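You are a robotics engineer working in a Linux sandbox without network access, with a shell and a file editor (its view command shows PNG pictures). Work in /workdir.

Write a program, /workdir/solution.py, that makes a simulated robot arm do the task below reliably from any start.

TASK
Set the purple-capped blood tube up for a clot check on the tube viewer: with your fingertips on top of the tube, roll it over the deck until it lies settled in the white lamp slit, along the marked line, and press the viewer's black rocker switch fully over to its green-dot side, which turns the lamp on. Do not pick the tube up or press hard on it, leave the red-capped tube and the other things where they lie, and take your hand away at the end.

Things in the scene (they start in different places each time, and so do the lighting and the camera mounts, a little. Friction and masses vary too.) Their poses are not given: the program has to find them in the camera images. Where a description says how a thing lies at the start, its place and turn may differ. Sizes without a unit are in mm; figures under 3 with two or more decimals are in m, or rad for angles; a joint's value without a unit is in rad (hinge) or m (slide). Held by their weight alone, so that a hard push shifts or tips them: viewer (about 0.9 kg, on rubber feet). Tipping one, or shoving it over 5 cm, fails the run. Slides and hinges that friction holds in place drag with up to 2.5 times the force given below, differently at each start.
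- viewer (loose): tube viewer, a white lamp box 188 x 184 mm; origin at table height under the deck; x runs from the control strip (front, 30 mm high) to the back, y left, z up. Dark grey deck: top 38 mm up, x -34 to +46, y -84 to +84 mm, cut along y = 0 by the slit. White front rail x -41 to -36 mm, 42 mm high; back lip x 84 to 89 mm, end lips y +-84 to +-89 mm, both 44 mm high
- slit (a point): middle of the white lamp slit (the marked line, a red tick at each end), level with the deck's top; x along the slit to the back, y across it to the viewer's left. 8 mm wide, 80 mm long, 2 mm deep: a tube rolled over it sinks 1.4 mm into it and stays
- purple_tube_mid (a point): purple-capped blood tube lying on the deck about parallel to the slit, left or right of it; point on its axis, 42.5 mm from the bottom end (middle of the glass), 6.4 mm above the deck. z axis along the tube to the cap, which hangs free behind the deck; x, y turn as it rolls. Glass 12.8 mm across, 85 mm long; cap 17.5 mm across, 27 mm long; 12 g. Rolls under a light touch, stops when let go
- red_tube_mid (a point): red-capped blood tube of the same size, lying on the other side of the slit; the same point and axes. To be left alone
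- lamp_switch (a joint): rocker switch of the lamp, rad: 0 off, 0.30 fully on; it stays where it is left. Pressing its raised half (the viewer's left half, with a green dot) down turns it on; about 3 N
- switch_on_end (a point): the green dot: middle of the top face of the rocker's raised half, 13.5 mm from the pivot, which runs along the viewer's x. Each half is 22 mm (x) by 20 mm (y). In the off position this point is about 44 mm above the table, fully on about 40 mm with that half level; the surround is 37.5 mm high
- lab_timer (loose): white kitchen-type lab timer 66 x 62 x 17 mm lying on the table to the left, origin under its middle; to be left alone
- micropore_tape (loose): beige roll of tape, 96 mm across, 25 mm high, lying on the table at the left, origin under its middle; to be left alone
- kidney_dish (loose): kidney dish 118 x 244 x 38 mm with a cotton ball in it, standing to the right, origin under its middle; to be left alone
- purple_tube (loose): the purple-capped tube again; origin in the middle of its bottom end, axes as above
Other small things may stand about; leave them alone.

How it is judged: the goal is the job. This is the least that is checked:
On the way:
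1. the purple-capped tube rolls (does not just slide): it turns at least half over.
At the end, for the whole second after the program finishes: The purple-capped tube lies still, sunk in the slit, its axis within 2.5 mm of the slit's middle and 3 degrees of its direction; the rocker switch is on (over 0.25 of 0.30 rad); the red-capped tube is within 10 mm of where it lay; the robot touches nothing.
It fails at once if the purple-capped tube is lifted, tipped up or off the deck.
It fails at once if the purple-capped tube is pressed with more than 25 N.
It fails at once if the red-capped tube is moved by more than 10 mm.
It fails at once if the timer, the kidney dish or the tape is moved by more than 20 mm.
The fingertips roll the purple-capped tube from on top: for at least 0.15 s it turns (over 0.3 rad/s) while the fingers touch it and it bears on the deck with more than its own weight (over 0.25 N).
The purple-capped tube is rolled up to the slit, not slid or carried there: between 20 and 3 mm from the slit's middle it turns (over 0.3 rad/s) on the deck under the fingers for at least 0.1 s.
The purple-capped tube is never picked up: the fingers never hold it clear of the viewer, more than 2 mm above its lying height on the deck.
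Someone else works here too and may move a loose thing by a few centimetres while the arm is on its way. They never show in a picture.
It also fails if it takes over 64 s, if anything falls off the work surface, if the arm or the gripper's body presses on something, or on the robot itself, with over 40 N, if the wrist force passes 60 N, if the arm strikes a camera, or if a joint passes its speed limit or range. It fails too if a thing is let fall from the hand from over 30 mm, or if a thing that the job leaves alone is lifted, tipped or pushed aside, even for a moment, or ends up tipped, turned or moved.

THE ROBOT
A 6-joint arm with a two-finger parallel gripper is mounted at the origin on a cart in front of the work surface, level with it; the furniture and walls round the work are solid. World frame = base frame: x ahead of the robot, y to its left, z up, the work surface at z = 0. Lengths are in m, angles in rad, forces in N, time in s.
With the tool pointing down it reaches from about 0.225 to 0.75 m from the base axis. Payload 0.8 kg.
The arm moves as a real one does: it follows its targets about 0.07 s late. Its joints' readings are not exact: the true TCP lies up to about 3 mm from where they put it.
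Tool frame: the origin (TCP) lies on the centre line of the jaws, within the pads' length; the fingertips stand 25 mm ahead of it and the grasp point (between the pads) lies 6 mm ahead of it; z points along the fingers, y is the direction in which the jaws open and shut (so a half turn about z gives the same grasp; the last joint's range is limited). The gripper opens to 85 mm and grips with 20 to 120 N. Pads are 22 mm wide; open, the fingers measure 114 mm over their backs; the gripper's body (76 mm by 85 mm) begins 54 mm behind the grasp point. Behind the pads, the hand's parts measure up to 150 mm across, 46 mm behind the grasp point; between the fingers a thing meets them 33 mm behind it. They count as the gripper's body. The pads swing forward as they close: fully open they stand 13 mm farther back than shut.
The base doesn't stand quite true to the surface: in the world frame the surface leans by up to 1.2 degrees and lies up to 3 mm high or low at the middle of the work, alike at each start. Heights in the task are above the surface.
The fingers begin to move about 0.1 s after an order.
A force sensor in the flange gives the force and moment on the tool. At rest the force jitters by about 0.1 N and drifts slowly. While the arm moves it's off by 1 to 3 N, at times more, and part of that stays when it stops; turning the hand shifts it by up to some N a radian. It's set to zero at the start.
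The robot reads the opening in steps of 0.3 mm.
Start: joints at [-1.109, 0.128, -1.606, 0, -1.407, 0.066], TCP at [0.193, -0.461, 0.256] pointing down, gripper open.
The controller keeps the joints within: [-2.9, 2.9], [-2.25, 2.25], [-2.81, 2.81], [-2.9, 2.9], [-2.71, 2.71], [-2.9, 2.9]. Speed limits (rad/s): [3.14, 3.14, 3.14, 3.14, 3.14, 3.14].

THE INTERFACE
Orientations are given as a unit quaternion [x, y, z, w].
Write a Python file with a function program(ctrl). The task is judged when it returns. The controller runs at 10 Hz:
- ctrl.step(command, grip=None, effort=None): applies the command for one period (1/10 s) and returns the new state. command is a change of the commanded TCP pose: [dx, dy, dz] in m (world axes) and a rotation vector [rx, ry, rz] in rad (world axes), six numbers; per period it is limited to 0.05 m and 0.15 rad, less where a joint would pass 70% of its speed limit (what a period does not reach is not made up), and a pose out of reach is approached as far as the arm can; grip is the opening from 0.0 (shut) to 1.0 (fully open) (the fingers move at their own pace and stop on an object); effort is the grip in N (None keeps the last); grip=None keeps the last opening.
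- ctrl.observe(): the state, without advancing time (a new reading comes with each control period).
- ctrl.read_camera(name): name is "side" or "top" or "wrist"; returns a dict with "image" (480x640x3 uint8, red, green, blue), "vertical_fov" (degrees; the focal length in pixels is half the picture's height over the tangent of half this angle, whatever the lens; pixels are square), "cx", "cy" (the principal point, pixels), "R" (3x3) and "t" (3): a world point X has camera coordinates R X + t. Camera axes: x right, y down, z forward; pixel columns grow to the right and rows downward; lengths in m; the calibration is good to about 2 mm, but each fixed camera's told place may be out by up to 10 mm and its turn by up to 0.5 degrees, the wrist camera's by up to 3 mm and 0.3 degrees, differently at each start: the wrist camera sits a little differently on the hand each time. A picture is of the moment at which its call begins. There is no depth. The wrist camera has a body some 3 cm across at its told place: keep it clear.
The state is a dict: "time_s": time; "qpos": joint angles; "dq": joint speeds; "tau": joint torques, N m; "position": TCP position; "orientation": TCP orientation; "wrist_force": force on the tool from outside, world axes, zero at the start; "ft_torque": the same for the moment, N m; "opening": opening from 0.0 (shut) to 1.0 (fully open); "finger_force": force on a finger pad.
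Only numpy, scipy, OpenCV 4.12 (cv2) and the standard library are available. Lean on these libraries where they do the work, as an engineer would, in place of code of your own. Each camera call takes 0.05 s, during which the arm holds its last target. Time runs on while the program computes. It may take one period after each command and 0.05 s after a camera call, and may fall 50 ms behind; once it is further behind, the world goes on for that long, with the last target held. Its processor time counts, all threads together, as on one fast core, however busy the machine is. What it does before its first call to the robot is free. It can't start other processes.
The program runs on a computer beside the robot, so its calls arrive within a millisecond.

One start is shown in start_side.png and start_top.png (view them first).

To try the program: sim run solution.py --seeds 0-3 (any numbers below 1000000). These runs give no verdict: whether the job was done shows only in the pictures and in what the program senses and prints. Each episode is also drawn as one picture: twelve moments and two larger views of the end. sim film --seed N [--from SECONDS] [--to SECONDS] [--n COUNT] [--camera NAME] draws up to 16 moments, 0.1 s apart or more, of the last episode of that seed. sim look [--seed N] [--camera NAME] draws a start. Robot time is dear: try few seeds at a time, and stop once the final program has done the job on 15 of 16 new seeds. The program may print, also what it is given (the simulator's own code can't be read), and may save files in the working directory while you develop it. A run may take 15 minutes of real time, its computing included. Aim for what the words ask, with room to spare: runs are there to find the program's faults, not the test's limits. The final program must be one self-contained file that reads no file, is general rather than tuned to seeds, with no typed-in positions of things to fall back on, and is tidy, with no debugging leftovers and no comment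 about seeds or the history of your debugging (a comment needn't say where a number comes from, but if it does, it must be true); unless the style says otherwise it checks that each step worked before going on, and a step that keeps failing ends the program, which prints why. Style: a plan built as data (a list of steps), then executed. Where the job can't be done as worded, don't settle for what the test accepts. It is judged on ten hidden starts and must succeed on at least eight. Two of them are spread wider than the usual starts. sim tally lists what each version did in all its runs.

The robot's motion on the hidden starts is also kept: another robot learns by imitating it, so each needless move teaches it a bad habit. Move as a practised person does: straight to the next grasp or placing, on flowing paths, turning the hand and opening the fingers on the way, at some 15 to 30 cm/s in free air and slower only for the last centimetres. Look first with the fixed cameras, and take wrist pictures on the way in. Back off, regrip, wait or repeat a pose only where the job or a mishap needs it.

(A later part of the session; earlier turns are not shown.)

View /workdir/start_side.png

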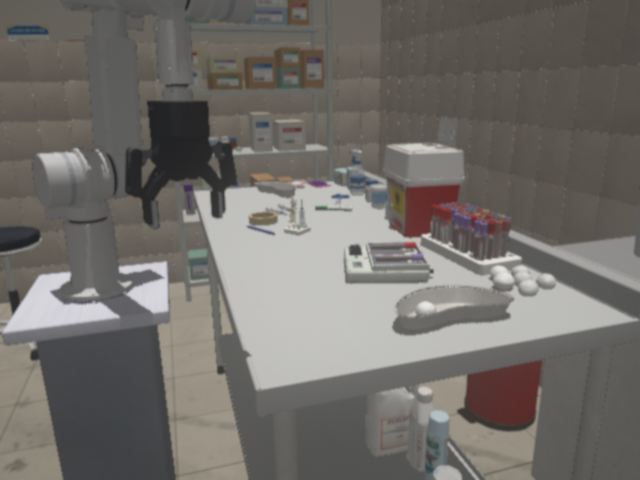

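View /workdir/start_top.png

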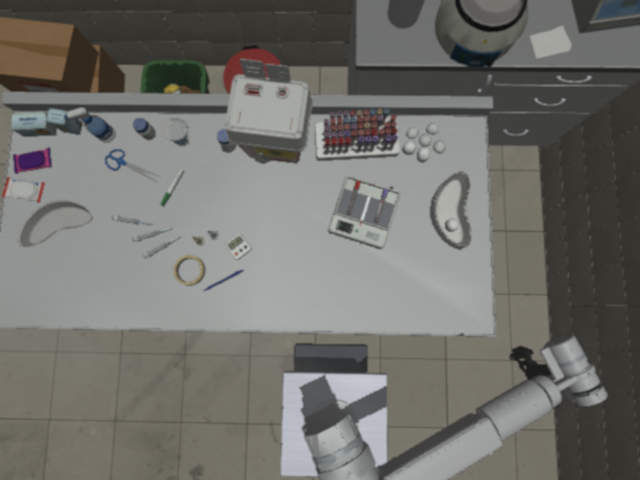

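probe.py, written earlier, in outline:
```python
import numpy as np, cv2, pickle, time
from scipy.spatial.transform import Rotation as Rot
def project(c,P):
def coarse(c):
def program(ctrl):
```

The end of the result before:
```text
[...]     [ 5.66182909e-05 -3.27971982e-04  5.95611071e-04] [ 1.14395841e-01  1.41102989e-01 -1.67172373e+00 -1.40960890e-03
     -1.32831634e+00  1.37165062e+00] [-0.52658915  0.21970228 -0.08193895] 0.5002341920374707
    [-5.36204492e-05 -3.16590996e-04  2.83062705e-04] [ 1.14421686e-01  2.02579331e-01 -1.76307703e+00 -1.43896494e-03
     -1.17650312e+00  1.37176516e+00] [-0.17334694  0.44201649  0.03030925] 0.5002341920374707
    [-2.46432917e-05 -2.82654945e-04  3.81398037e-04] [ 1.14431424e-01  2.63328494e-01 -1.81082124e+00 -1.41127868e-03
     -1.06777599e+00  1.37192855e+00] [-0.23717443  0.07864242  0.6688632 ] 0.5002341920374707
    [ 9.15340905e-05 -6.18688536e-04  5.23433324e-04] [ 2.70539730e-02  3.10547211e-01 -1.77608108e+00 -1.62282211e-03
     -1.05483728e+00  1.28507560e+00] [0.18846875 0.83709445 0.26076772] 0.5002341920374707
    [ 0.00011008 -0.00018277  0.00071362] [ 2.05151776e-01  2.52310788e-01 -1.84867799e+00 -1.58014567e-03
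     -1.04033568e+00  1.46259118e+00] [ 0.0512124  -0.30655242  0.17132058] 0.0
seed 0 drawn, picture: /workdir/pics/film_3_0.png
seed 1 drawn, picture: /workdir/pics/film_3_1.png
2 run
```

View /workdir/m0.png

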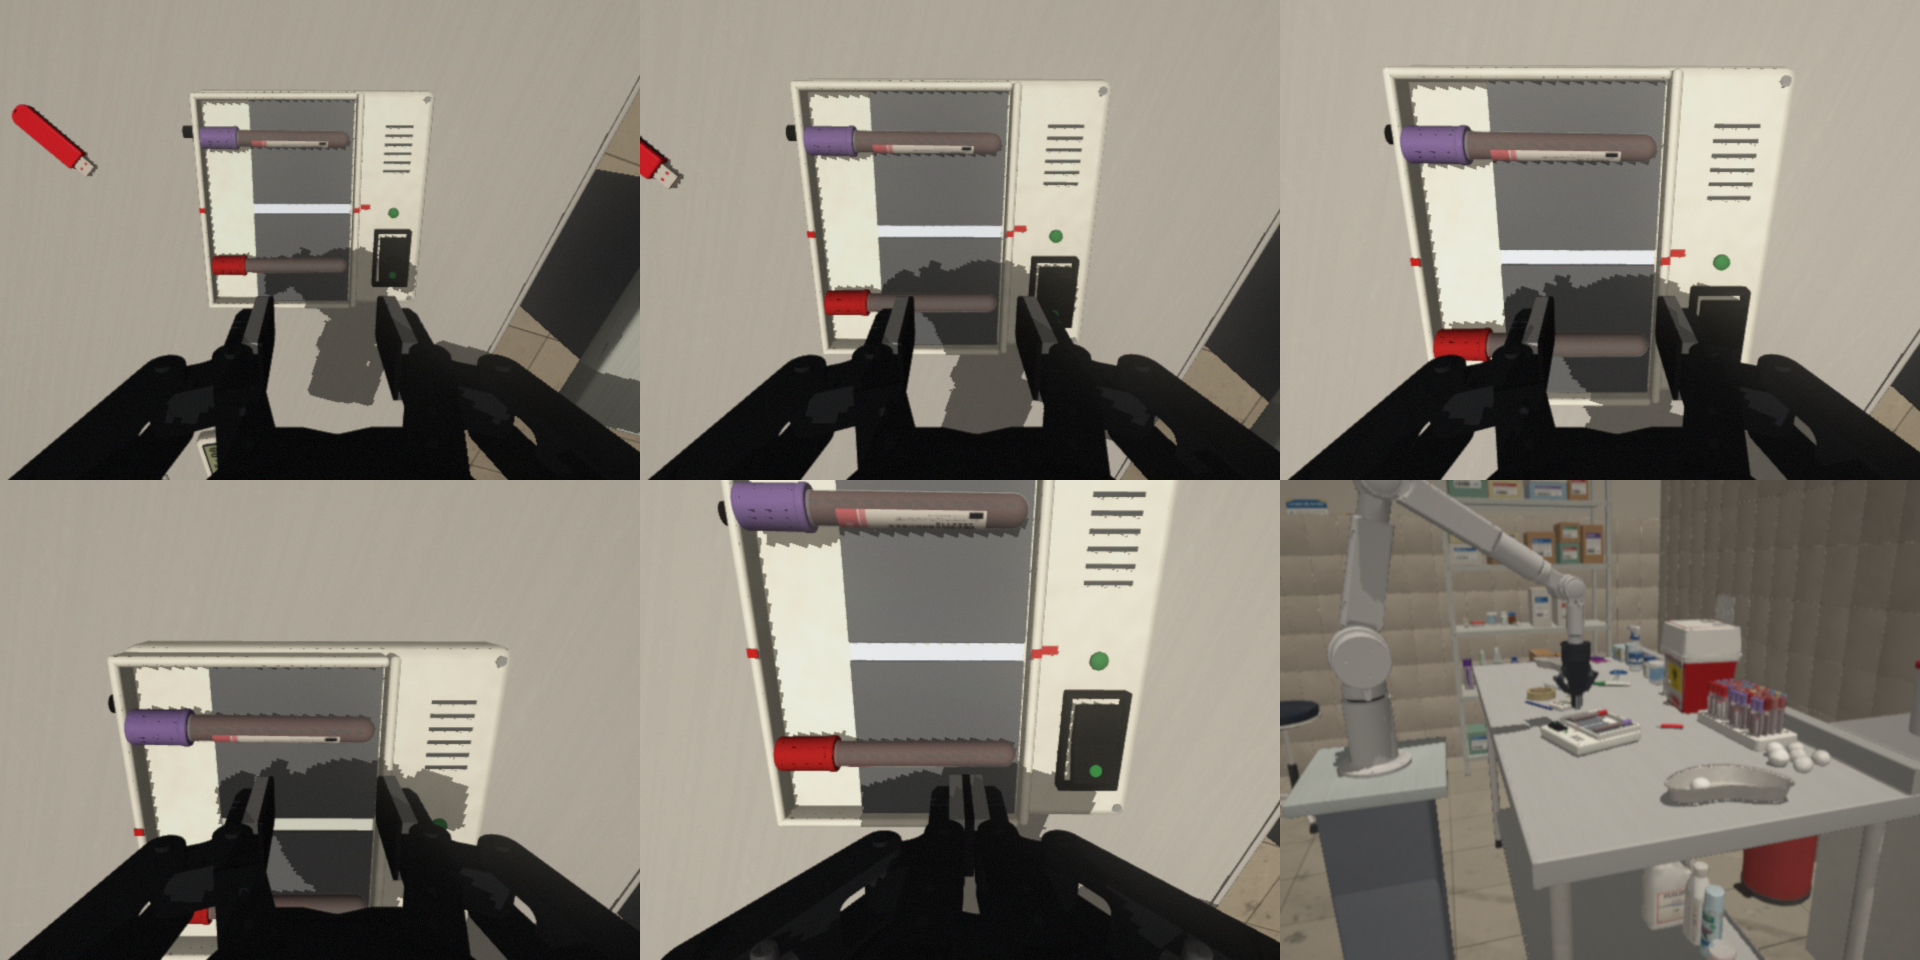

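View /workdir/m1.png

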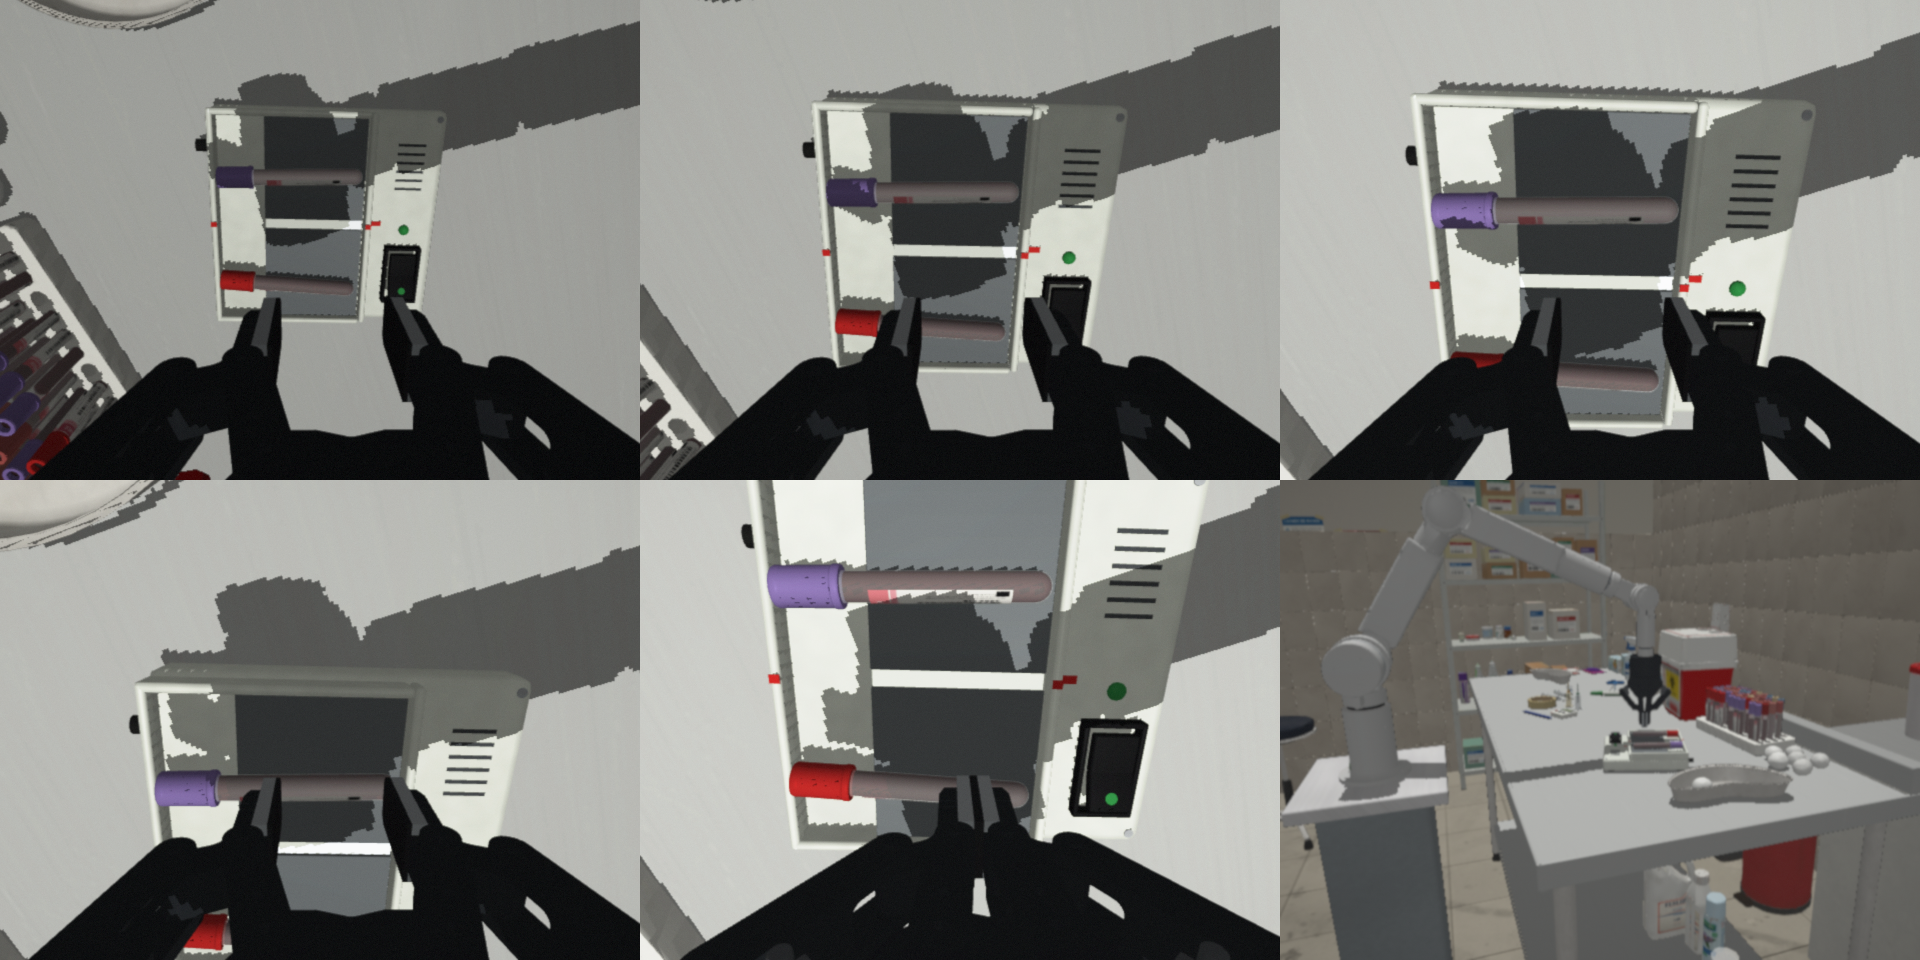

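```bash
cd /workdir; cat > an.py <<'E'
import cv2,pickle,glob,numpy as np
from probe import project
from scipy.spatial.transform import Rotation as Rot
from scipy.optimize import least_squares
np.set_printoptions(precision=1,suppress=True,linewidth=150)
def blobs(m):
    n,l,st,ce=cv2.connectedComponentsWithStats(m.astype(np.uint8))
    return [(ce[i],st[i,4]) for i in range(1,n) if st[i,4]>8]
seeds=[dict(back=(202,210),rail=(356,210),strip=(365,207),led=(393,213),dot=(392,274)),dict(back=(213,224),rail=(367,227),strip=(376,223),led=(403,230),dot=(401,291))]
Z=dict(back=.044,rail=.042,strip=.03,led=.03,dot=.044)
for k,f in enumerate(sorted(glob.glob('data/h_*'))):
    L=pickle.load(open(f,'rb'))[1:6]
    s,c=L[0]; R=Rot.from_quat(s['orientation']).as_matrix()
    print('cam in tool',1000*R.T@(-c['R'].T@c['t']-s['position']), c['vertical_fov'],c['cx'],c['cy'])
    P={}
    for n,uv in seeds[k].items():
        c=L[0][1];f_=240/np.tan(np.radians(c['vertical_fov'])/2)
        d=c['R'].T@[(uv[0]-c['cx'])/f_,(uv[1]-c['cy'])/f_,1];o=-c['R'].T@c['t'];X=o+d*(Z[n]-o[2])/d[2]
        obs=[]
        for s,c in L:
            im=c['image'].astype(float);r,g,b=im.transpose(2,0,1)
            m=(g>1.35*r+4)&(g>1.2*b) if n in('led','dot') else (r>1.6*g+8)&(r>1.6*b)
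            u=project(c,X);B=sorted(blobs(m),key=lambda b:np.linalg.norm(b[0]-u))
            if B and np.linalg.norm(B[0][0]-u)<9: obs.append((c,B[0][0],B[0][1]))
        r=least_squares(lambda X:np.concatenate([project(c,X)-u for c,u,a in obs]),X)
        P[n]=r.x;print(n,r.x*1000,r.fun,[a for _,_,a in obs])
    ex=P['back']-P['rail'];print(np.linalg.norm(ex)*1000);ex[2]=0;ex/=np.linalg.norm(ex);ey=np.cross([0,0,1],ex)
    for n in P: d=P[n]-P['back'];print(n,np.array([d@ex+.0865,d@ey,d[2]+.044])*1000)
L=pickle.load(open(sorted(glob.glob('data/h_*'))[0],'rb'))
a=L[4][1]['image'][200:400,100:500,::-1];b=L[5][1]['image'][130:330,100:500,::-1]
cv2.imwrite('z.png',cv2.resize((np.vstack([a,b])/255.)**.6*255,None,fx=3,fy=3,interpolation=cv2.INTER_CUBIC).clip(0,255).astype(np.uint8))
E
python3 an.py
```

View /workdir/z.png

```text
cam in tool [  75.1   -7.3 -118.1] 65.64583640108584 311.1590090585118 239.75748061179834
back [590.8  44.   43.8] [ 0.3 -0.3  0.2 -0.4 -0.   0.1  0.3 -0.1 -0.5  0.4] [np.int32(28), np.int32(47), np.int32(73), np.int32(68), np.int32(100)]
rail [470.7   4.4  42.3] [ 2.  -1.1 -4.1  2.3  2.  -1.1] [np.int32(27), np.int32(112), np.int32(62)]
strip [464.2   3.5  29.5] [-0.8  0.6  2.6 -1.4 -2.8  0.7  1.1  0.1] [np.int32(36), np.int32(112), np.int32(101), np.int32(212)]
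led [437.6  -0.1  28. ] [ 1.6 -0.3  0.9 -0.5  0.2 -0.8 -1.3  1.1 -0.6  0.4] [np.int32(61), np.int32(108), np.int32(171), np.int32(76), np.int32(227)]
dot [421.4  49.6  39.7] [ 1.5 -0.4 -0.9  1.5 -0.3 -0.9] [np.int32(33), np.int32(14), np.int32(136)]
126.41178403571467
back [86.5  0.  44. ]
rail [-39.9   0.   42.6]
strip [-46.4   1.2  29.7]
led [-72.7   6.2  28.2]
dot [-72.6  58.4  39.9]
cam in tool [  75.1   -7.3 -118. ] 65.64583640108584 311.1590090585118 239.75748061179834
back [ 684.  -145.7   46.8] [ 0.7 -0.3  0.5 -0.4 -0.  -0.4 -0.7  0.8] [np.int32(30), np.int32(45), np.int32(70), np.int32(95)]
rail [ 563.6 -104.5   44.2] [-1.2  0.5 -2.7  1.9  2.9 -1.8] [np.int32(66), np.int32(107), np.int32(62)]
strip [ 559.1 -101.5   33.8] [ 3.  -1.   1.8 -1.2 -3.6  2.   0.2 -0.3] [np.int32(66), np.int32(107), np.int32(80), np.int32(189)]
led [537.1 -89.7  34.9] [ 0.7 -0.5  0.3 -0.1 -0.2  0.6 -0.4 -0.2] [np.int32(72), np.int32(117), np.int32(183), np.int32(260)]
dot [554.4 -43.2  49.5] [ 0.3 -0.7 -0.2  0.4] [np.int32(57), np.int32(155)]
127.27110282742413
back [86.5  0.  44. ]
rail [-40.7   0.   41.5]
strip [-45.9   1.4  31.1]
led [-70.6   5.4  32.1]
dot [-69.3  55.1  46.7]
```

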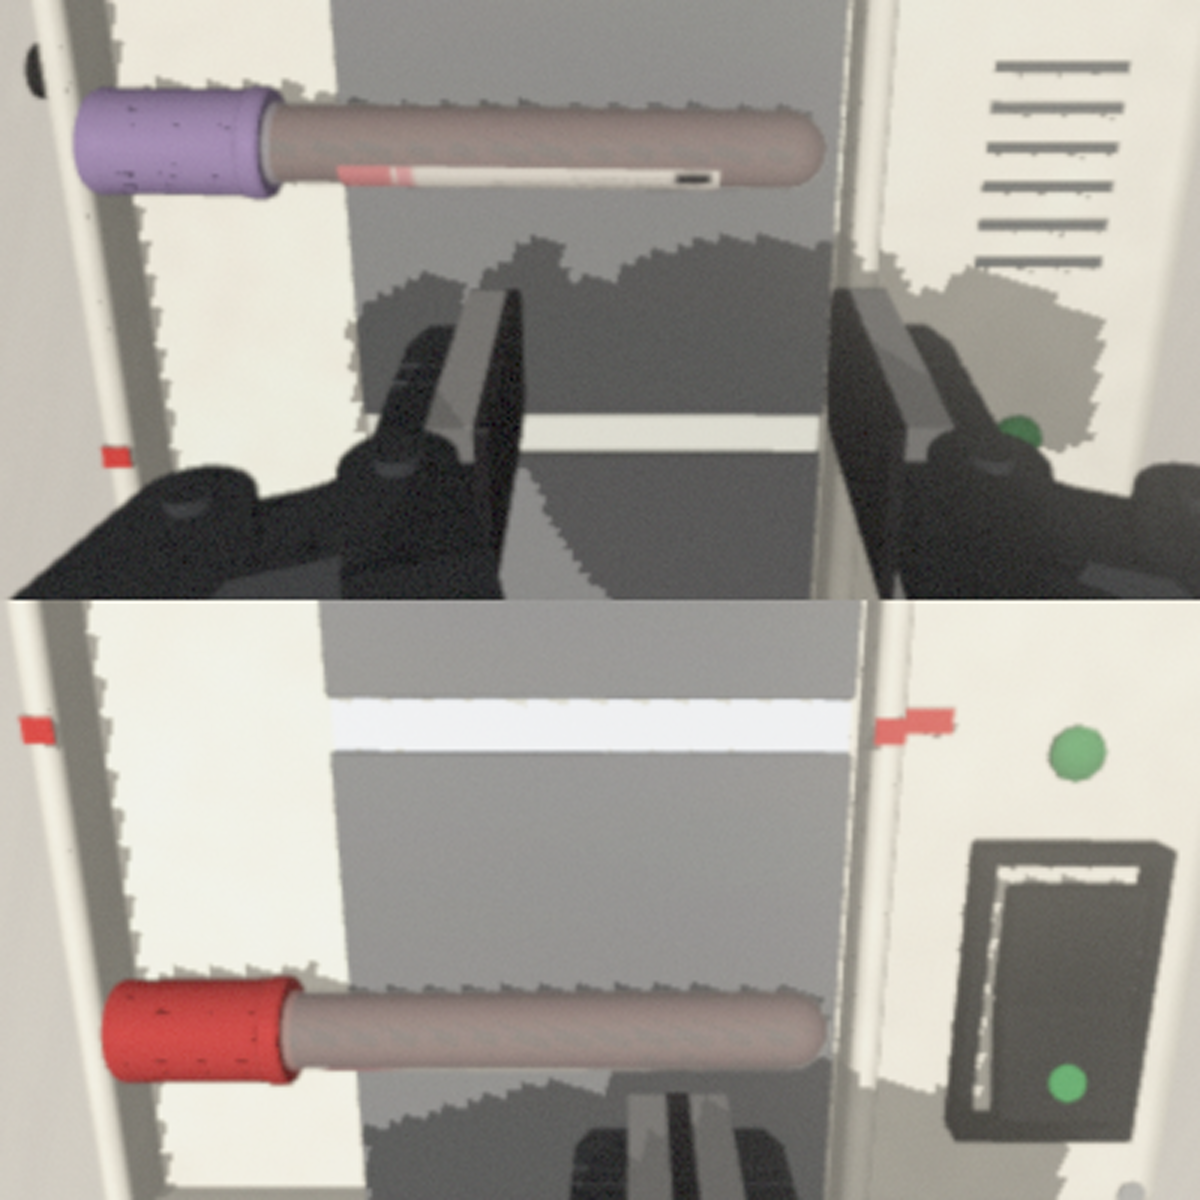

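```bash
cd /workdir; cat > exp1.py <<'E'
import numpy as np, cv2, pickle, time, sys
sys.path.insert(0,'/workdir')
from scipy.spatial.transform import Rotation as Rot
from probe import project, coarse
np.set_printoptions(precision=2,suppress=True,linewidth=150)
def back(c,uv,z):
    f=240/np.tan(np.radians(c['vertical_fov'])/2)
    d=c['R'].T@[(uv[0]-c['cx'])/f,(uv[1]-c['cy'])/f,1];o=-c['R'].T@c['t'];return o+d*(z-o[2])/d[2]
def cap(c):
    r,g,b=c['image'].astype(float).transpose(2,0,1)
    m=(b>1.3*g+4)&(r>1.05*g)
    n,l,st,ce=cv2.connectedComponentsWithStats(m.astype(np.uint8))
    return back(c,ce[1+np.argmax(st[1:,4])],.046)
def program(ctrl):
    s=ctrl.observe(); top=ctrl.read_camera('top'); log=[(s,top)]
    v,x,y,a=coarse(top)
    p=s['position'].copy(); R=Rot.from_quat(s['orientation'])
    ex=np.array([np.cos(a),np.sin(a),0]); ey=np.array([-np.sin(a),np.cos(a),0]);ez=np.array([0,0,1.])
    Rg=Rot.from_matrix(np.stack([-ey,-ex,[0,0,-1]],1))
    def snap():
        log.append((ctrl.observe(),ctrl.read_camera('wrist'))); return log[-1][1]
    def go(g,n,grip,pics=()):
        nonlocal p,R
        d=g-p; r=(Rg*R.inv()).as_rotvec()
        u=np.linspace(0,1,n+1); u=u*u*(3-2*u)
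        for i,w in enumerate(np.diff(u)):
            ctrl.step(np.r_[d*w,r*w],grip)
            if i in pics: snap()
        p=g;R=Rg
        for i in range(2): s=ctrl.step(np.zeros(6))
        return snap()
    def st(d,tag):
        nonlocal p
        s=ctrl.step(np.r_[d,0,0,0]);p=p+d
        F=s['wrist_force']-F0;M=s['ft_torque']-M0
        print(tag,'cmd y %.2f z %.2f act y %.2f z %.2f'%((p-g0)@ey*1e3,p[2]*1e3,(s['position']-g0)@ey*1e3,s['position'][2]*1e3),'F',np.array([F@ex,F@ey,F[2]]),'M',np.array([M@ex,M@ey])*1e3,'%.3f %.1f'%(s['opening'],s['finger_force']))
        return F[2]
    c=np.array([x,y,0])
    cp=cap(go(c+[0,0,.17]-.045*ey,28,.3,(18,22)))
    g=cp-.058*ex-.006*ey;g[2]=.085
    cp=cap(go(g,9,.3,(3,6)));print(cp)
    g0=cp-.058*ex;g=g0-.006*ey;g[2]=.081
    go(g,3,.3)
    F0=ctrl.observe()['wrist_force'];M0=ctrl.observe()['ft_torque']
    for i in range(40):
        f=st(-.0003*ez,'d')
        if f>6:break
    for i in range(3): f=st(0*ez,'h')
    print((cap(snap())-g0)@ey)
    for i in range(12): f=st(.002*ey+ez*np.clip((f-5)*.00002,-.0002,.0005),'r')
    for i in range(2): f=st(0*ez,'h')
    print((cap(snap())-g0)@ey)
    for i in range(4): f=st(.001*ez,'u')
    print((cap(snap())-g0)@ey)
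    pickle.dump(log,open('data/e_%d.pkl'%(time.time()*10),'wb'))
E
sim run exp1.py --seeds 2; python3 -c "
import cv2,pickle,glob,numpy as np
L=pickle.load(open(sorted(glob.glob('data/e_*'))[-1],'rb'))
ims=[c['image'][...,::-1] for s,c in L[1:]];del ims[6]
cv2.imwrite('m0.png',np.vstack([np.hstack(ims[i:i+3]) for i in (0,3,6)]))
"
```

View /workdir/m0.png

```text
seed 2: ran (10.25 s)
  peaks (forces smoothed over 0.04 s; joint_speed as a share of its limit): {'wrist_N': 7.74, 'joint_speed': 0.27}
  printed:
    [ 0.65 -0.16  0.05]
    d cmd y -6.00 z 80.70 act y -6.44 z 81.60 F [ 0.22 -0.23 -0.07] M [-2.6   5.48] 0.300 0.0
    d cmd y -6.00 z 80.40 act y -6.43 z 81.44 F [-0.07  0.04 -0.1 ] M [-13.99   9.13] 0.300 0.0
    d cmd y -6.00 z 80.10 act y -6.44 z 81.05 F [-0.36 -0.1  -0.01] M [7.47 7.59] 0.300 0.0
    d cmd y -6.00 z 79.80 act y -6.45 z 80.65 F [-0.61 -0.24  0.37] M [-2.91  5.65] 0.300 0.0
    d cmd y -6.00 z 79.50 act y -6.42 z 80.34 F [-0.81 -0.44  0.31] M [-5.04  8.3 ] 0.300 0.0
    d cmd y -6.00 z 79.20 act y -6.45 z 80.04 F [-0.73 -0.1   0.32] M [-2.5   9.58] 0.300 0.0
    d cmd y -6.00 z 78.90 act y -6.44 z 79.73 F [-0.51 -0.34  0.7 ] M [ 8.76 13.15] 0.300 0.0
    d cmd y -6.00 z 78.60 act y -6.44 z 79.41 F [-0.56 -0.51  0.7 ] M [-0.77 11.96] 0.300 0.0
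    d cmd y -6.00 z 78.30 act y -6.44 z 79.14 F [-0.88 -0.31  0.7 ] M [10.71  1.66] 0.300 0.0
    d cmd y -6.00 z 78.00 act y -6.45 z 78.84 F [-0.76 -0.27  0.55] M [-3.91 21.18] 0.300 0.0
    d cmd y -6.00 z 77.70 act y -6.44 z 78.51 F [-0.79 -0.03  0.52] M [0.3  2.25] 0.300 0.0
    d cmd y -6.00 z 77.40 act y -6.44 z 78.22 F [-0.39  0.02  0.43] M [9.16 7.13] 0.300 0.0
    d cmd y -6.00 z 77.10 act y -6.41 z 78.01 F [-0.36 -0.36  1.3 ] M [ 4.34 42.4 ] 0.300 0.5
    d cmd y -6.00 z 76.80 act y -6.28 z 77.94 F [-1.31 -0.58  2.41] M [ 11.23 129.44] 0.300 1.0
    d cmd y -6.00 z 76.50 act y -6.23 z 77.83 F [-1.84 -0.64  3.42] M [ 39.42 172.76] 0.300 1.7
    d cmd y -6.00 z 76.20 act y -6.22 z 77.74 F [-2.63 -0.69  5.26] M [ 56.07 269.32] 0.300 2.6
    d cmd y -6.00 z 75.90 act y -6.22 z 77.65 F [-2.81 -0.37  7.08] M [ 80.17 352.88] 0.300 3.4
    h cmd y -6.00 z 75.90 act y -6.21 z 77.65 F [-3.08 -0.29  7.32] M [ 64.5 391.6] 0.300 3.7
    h cmd y -6.00 z 75.90 act y -6.21 z 77.64 F [-3.17 -0.26  7.41] M [ 78.29 396.  ] 0.300 3.7
    h cmd y -6.00 z 75.90 act y -6.20 z 77.64 F [-3.16 -0.14  7.38] M [ 73.3  402.35] 0.300 3.7
    4.9303467574549905e-05
    r cmd y -4.00 z 75.95 act y -5.70 z 77.65 F [-2.74 -0.12  7.83] M [ 45.72 336.52] 0.300 3.6
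    r cmd y -2.00 z 76.00 act y -3.73 z 77.64 F [-3.16 -0.72  7.07] M [ 49.88 214.91] 0.300 3.5
    r cmd y -0.00 z 76.05 act y -1.64 z 77.66 F [-2.32 -0.13  6.13] M [41.52 52.02] 0.300 3.2
    r cmd y 2.00 z 76.07 act y 0.36 z 77.62 F [-0.84 -0.49  6.34] M [ 10.74 -92.91] 0.300 3.4
    r cmd y 4.00 z 76.10 act y 2.35 z 77.60 F [-0.2  -0.99  6.53] M [ -22.1  -242.72] 0.300 3.3
    r cmd y 6.00 z 76.13 act y 4.34 z 77.61 F [ 0.16 -1.25  5.59] M [ -21.58 -323.37] 0.300 3.0
    r cmd y 8.00 z 76.14 act y 6.32 z 77.60 F [ 0.94 -0.95  4.61] M [ -33.09 -404.81] 0.300 2.8
    r cmd y 10.00 z 76.13 act y 8.34 z 77.57 F [ 0.5  -1.    4.93] M [ -57.3  -403.97] 0.300 2.8
    r cmd y 12.00 z 76.13 act y 10.32 z 77.55 F [ 0.7  -1.31  5.37] M [ -48.96 -371.17] 0.300 2.8
    r cmd y 14.00 z 76.14 act y 12.33 z 77.53 F [ 1.2  -0.57  5.52] M [ -67.53 -386.31] 0.300 2.7
    r cmd y 16.00 z 76.15 act y 14.35 z 77.52 F [ 1.2  -1.01  5.55] M [ -49.4  -387.43] 0.300 2.7
    r cmd y 18.00 z 76.16 act y 16.35 z 77.49 F [ 0.51 -0.66  5.15] M [ -63.36 -403.6 ] 0.300 2.7
    h cmd y 18.00 z 76.16 act y 17.82 z 77.47 F [ 0.96 -0.54  5.12] M [ -53.31 -378.69] 0.300 2.7
    h cmd y 18.00 z 76.16 act y 17.92 z 77.49 F [ 1.05 -0.8   4.8 ] M [ -56.87 -391.43] 0.300 2.6
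    0.012223838622716204
    u cmd y 18.00 z 77.16 act y 17.92 z 77.51 F [ 0.89 -0.91  4.31] M [ -66.28 -335.16] 0.300 2.3
    u cmd y 18.00 z 78.16 act y 17.84 z 77.58 F [ 0.56 -0.79  3.32] M [ -24.17 -275.85] 0.300 1.9
    u cmd y 18.00 z 79.16 act y 17.77 z 77.80 F [ 0.19 -1.02  0.33] M [-12.1  -79.09] 0.300 0.4
    u cmd y 18.00 z 80.16 act y 17.69 z 78.34 F [ 0.02 -0.37 -0.69] M [-0.78 22.  ] 0.300 0.0
    0.01219833961054345
seed 2 drawn, picture: /workdir/pics/film_4_2.png
1 run
```

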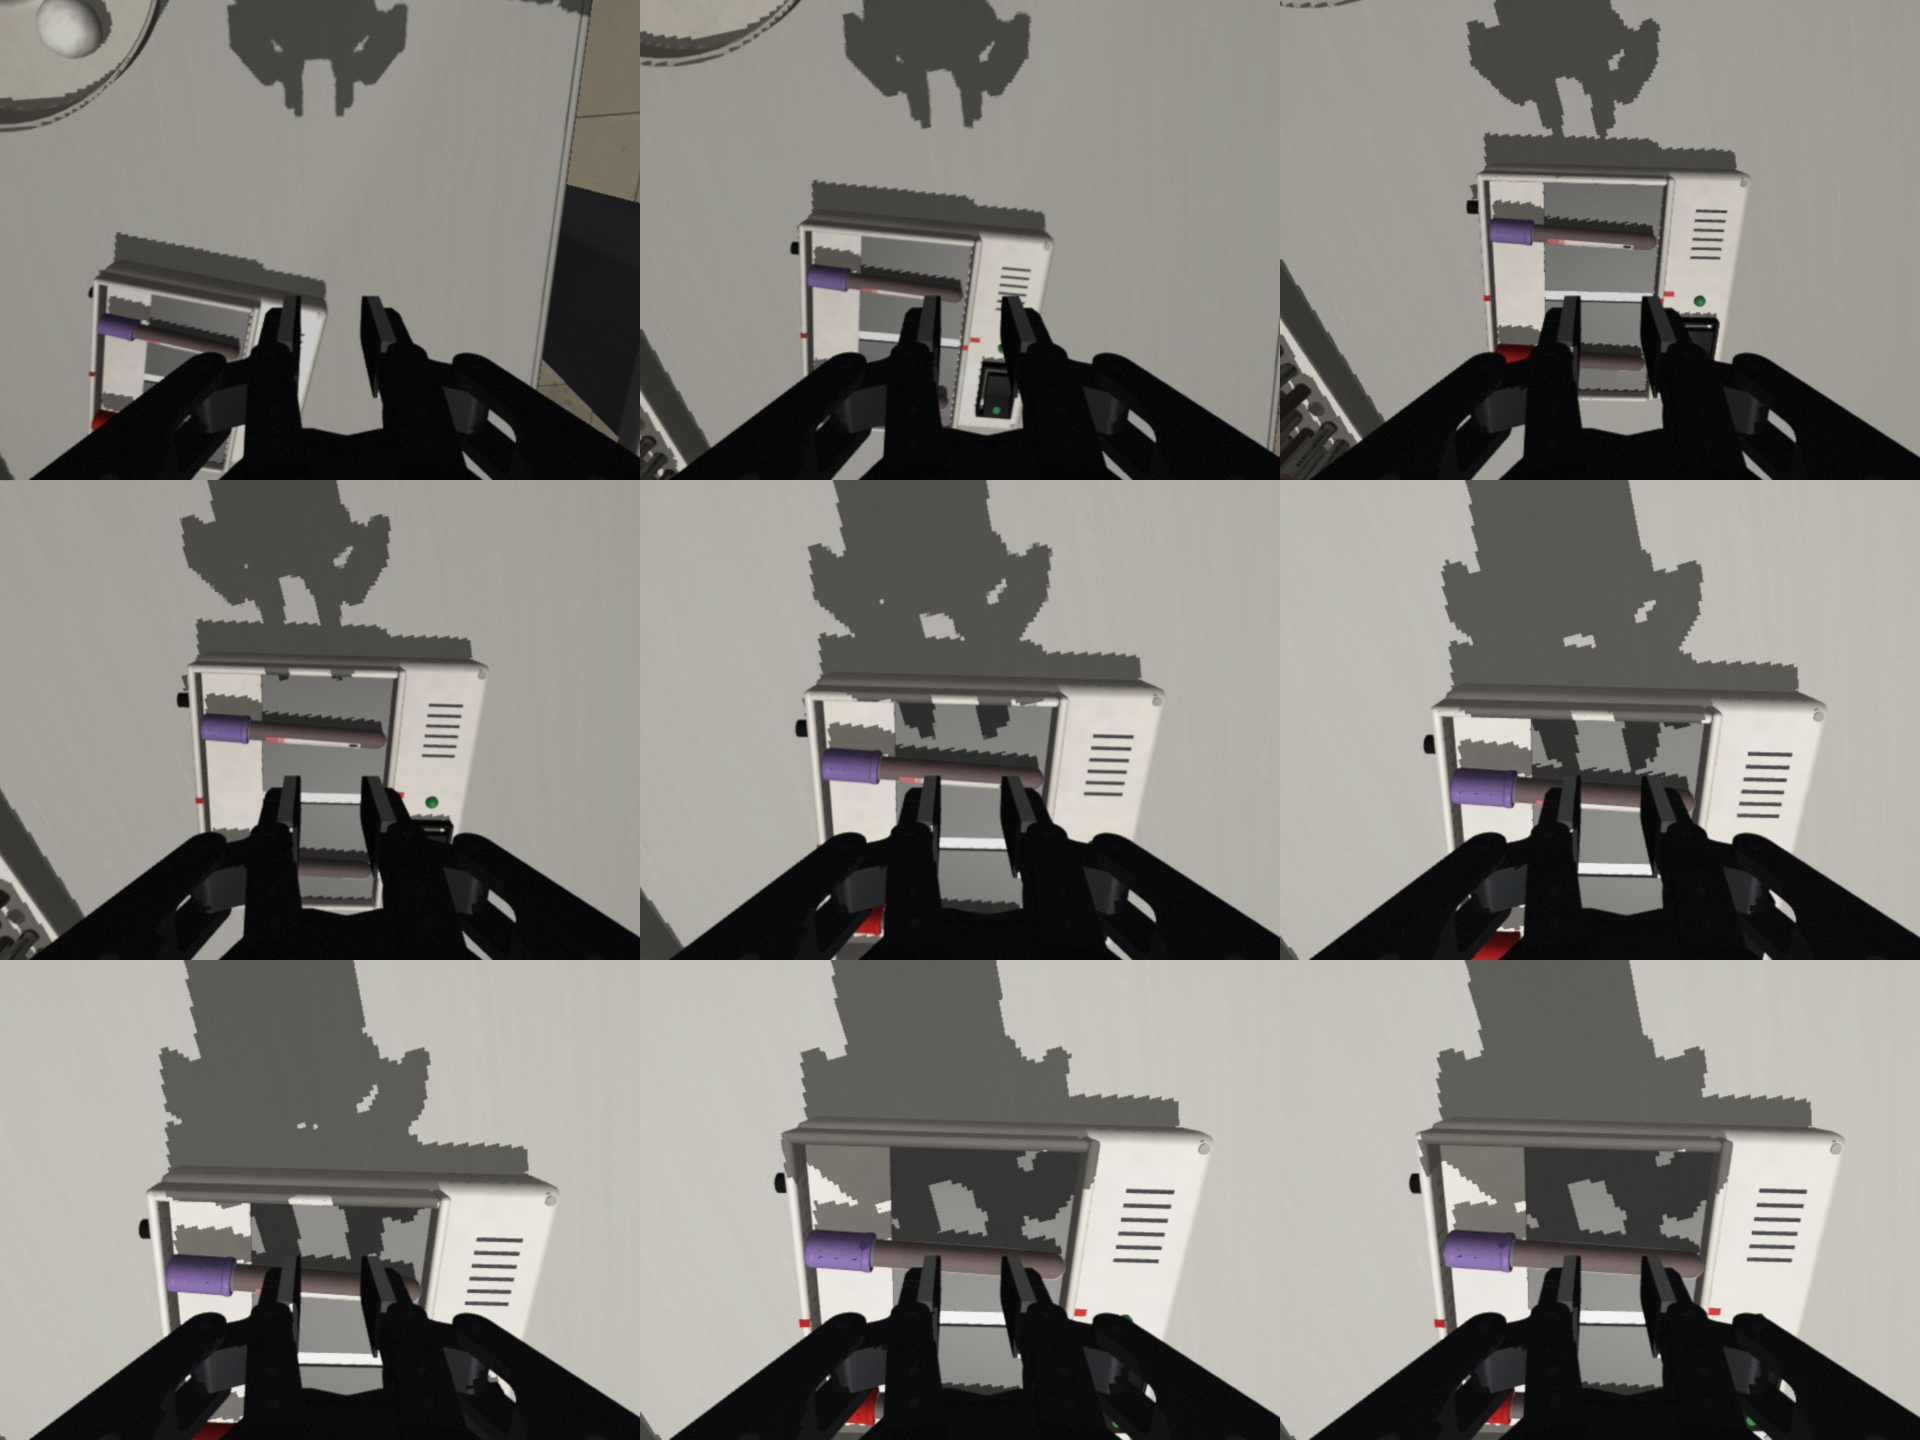

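```bash
cd /workdir; python3 - <<'E'
s=open('exp1.py').read()
i=s.index("    cp=cap(go(c+")
s=s[:i]+'''    cp=cap(go(c+[0,0,.17]-.045*ey,28,.5))
    g=cp-.064*ex-.006*ey;g[2]=.085
    cp=cap(go(g,9,.5));print(cp)
    g0=cp-.064*ex;g=g0-.006*ey;g[2]=.079
    go(g,3,.5)
    F0=ctrl.observe()['wrist_force'];M0=ctrl.observe()['ft_torque']
    ff=lambda:2*ctrl.observe()['finger_force']
    for i in range(40):
        st(-.0008*ez,'d')
        if ff()>1:break
    for i in range(2): st(0*ez,'h')
    print((cap(snap())-g0)@ey)
    for i in range(8):
        ctrl.step([0,0,0,0,0,-.008]);st(.003*ey+ez*np.clip((ff()-4)*.00004,-.0002,.0005),'r')
    print((cap(snap())-g0)@ey)
    for i in range(12):
        st(.002*ey,'e'); print('   rel',(ctrl.observe()['position']-cap(snap()))@ey*1e3)
    for i in range(4): f=st(.002*ez,'u')
    print((cap(snap())-g0)@ey)
    pickle.dump(log,open('data/e_%d.pkl'%(time.time()*10),'wb'))
'''
open('exp2.py','w').write(s)
E
sim run exp2.py --seeds 2; python3 -c "
import cv2,pickle,glob,numpy as np
L=pickle.load(open(sorted(glob.glob('data/e_*'))[-1],'rb'))
ims=[cv2.resize(((L[i][1]['image'][220:400,130:480,::-1]/255)**.55*255).astype(np.uint8),None,fx=2.6,fy=2.6,interpolation=cv2.INTER_CUBIC) for i in (1,4,5,9,13,-1)]
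cv2.imwrite('m0.png',np.vstack([np.hstack(ims[i:i+2]) for i in (0,2,4)]))
"
```

View /workdir/m0.png

```text
seed 2: ran (10.75 s)
  peaks (forces smoothed over 0.04 s; joint_speed as a share of its limit): {'wrist_N': 5.24, 'joint_speed': 0.27}
  printed:
    [ 0.65 -0.16  0.05]
    d cmd y -6.00 z 78.20 act y -6.38 z 79.46 F [-0.04 -0.05 -0.13] M [-7.99 -8.76] 0.500 0.0
    d cmd y -6.00 z 77.40 act y -6.38 z 78.89 F [-0.12  0.17 -0.62] M [-12.1    4.62] 0.500 0.0
    d cmd y -6.00 z 76.60 act y -6.39 z 77.92 F [ 0.3  -0.18 -0.72] M [-2.   -2.12] 0.500 0.0
    d cmd y -6.00 z 75.80 act y -6.38 z 77.00 F [-0.18  0.06 -0.59] M [22.81 -0.28] 0.500 0.0
    d cmd y -6.00 z 75.00 act y -6.39 z 76.25 F [-0.82 -0.02  1.67] M [17.88 17.75] 0.500 1.1
    h cmd y -6.00 z 75.00 act y -6.39 z 76.15 F [-1.65 -0.17  3.57] M [ 36.09 132.82] 0.500 1.9
    h cmd y -6.00 z 75.00 act y -6.38 z 76.15 F [-1.73 -0.27  3.42] M [ 38.49 120.2 ] 0.500 1.8
    -4.7380073530927316e-05
    r cmd y -3.00 z 75.02 act y -5.68 z 76.08 F [-1.49 -1.05  4.87] M [ -2.21 105.9 ] 0.500 2.5
    r cmd y 0.00 z 75.07 act y -2.55 z 76.00 F [-1.16 -0.6   4.7 ] M [-40.86 -93.26] 0.500 2.6
    r cmd y 3.00 z 75.11 act y 0.44 z 75.99 F [ 0.19 -0.18  4.49] M [ -20.  -258.9] 0.500 2.6
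    r cmd y 6.00 z 75.15 act y 3.36 z 75.96 F [ 1.4  -0.81  3.94] M [ -46.51 -398.01] 0.500 2.4
    r cmd y 9.00 z 75.18 act y 6.50 z 75.93 F [ 1.1  -1.13  3.9 ] M [ -49.01 -423.22] 0.500 2.4
    r cmd y 12.00 z 75.21 act y 9.58 z 75.92 F [ 1.69 -0.45  4.04] M [ -62.18 -430.2 ] 0.500 2.5
    r cmd y 15.00 z 75.25 act y 12.58 z 75.89 F [ 1.32 -0.67  4.18] M [ -76.29 -426.71] 0.500 2.4
    r cmd y 18.00 z 75.29 act y 15.67 z 75.88 F [ 1.2  -0.75  4.61] M [ -77.34 -422.7 ] 0.500 2.4
    0.010105675187979415
    e cmd y 20.00 z 75.29 act y 18.48 z 75.86 F [ 0.62 -0.93  4.3 ] M [ -70.36 -391.26] 0.500 2.3
       rel 7.003833148204964
    e cmd y 22.00 z 75.29 act y 20.43 z 75.84 F [ 0.56 -0.59  3.68] M [-100.36 -405.66] 0.500 2.3
       rel 8.0420343857196
    e cmd y 24.00 z 75.29 act y 22.44 z 75.82 F [ 0.39 -0.72  3.87] M [ -67.74 -366.98] 0.500 2.1
       rel 9.017363084297635
    e cmd y 26.00 z 75.29 act y 24.52 z 75.75 F [ 0.62 -0.68  2.34] M [ -35.37 -357.66] 0.500 1.9
       rel 10.13505190727132
    e cmd y 28.00 z 75.29 act y 26.59 z 75.55 F [-0.22 -0.86  1.69] M [   8.51 -253.17] 0.500 1.5
       rel 11.260098134038984
    e cmd y 30.00 z 75.29 act y 28.55 z 75.32 F [ 0.22 -0.26  1.25] M [  15.17 -114.88] 0.500 0.8
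       rel 12.281095018942795
    e cmd y 32.00 z 75.29 act y 30.42 z 75.08 F [-0.29 -0.6  -0.24] M [-16.41 -37.17] 0.500 0.1
       rel 13.42948779205321
    e cmd y 34.00 z 75.29 act y 32.41 z 75.25 F [-0.59 -0.59 -0.51] M [-26.92 -21.78] 0.500 0.0
       rel 14.92774099265198
    e cmd y 36.00 z 75.29 act y 34.49 z 75.63 F [ 0.26 -0.98 -0.92] M [ -8.14 -20.21] 0.500 0.0
       rel 17.020142191615978
    e cmd y 38.00 z 75.29 act y 36.52 z 75.79 F [-0.06 -1.21 -0.84] M [-6.77 -3.16] 0.500 0.0
       rel 19.05952827701669
    e cmd y 40.00 z 75.29 act y 38.56 z 75.84 F [ 0.05 -1.3  -0.94] M [ -6.45 -18.63] 0.500 0.0
       rel 21.197883898152423
    e cmd y 42.00 z 75.29 act y 40.54 z 75.89 F [-0.11 -0.59 -1.28] M [-21.59 -14.27] 0.500 0.0
       rel 23.219517224871193
    u cmd y 42.00 z 77.29 act y 41.97 z 76.06 F [-0.27 -0.35 -0.82] M [ -4.7  -31.06] 0.500 0.0
    u cmd y 42.00 z 79.29 act y 41.94 z 77.45 F [-0.46 -0.66 -1.47] M [ -0.97 -24.28] 0.500 0.0
    u cmd y 42.00 z 81.29 act y 41.92 z 79.94 F [-0.22 -0.83 -1.19] M [  5.79 -36.73] 0.500 0.0
    u cmd y 42.00 z 83.29 act y 41.92 z 82.31 F [-0.72 -0.27 -0.76] M [-10.84 -26.  ] 0.500 0.0
    0.017311670820443572
seed 2 drawn, picture: /workdir/pics/film_5_2.png
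1 run
```

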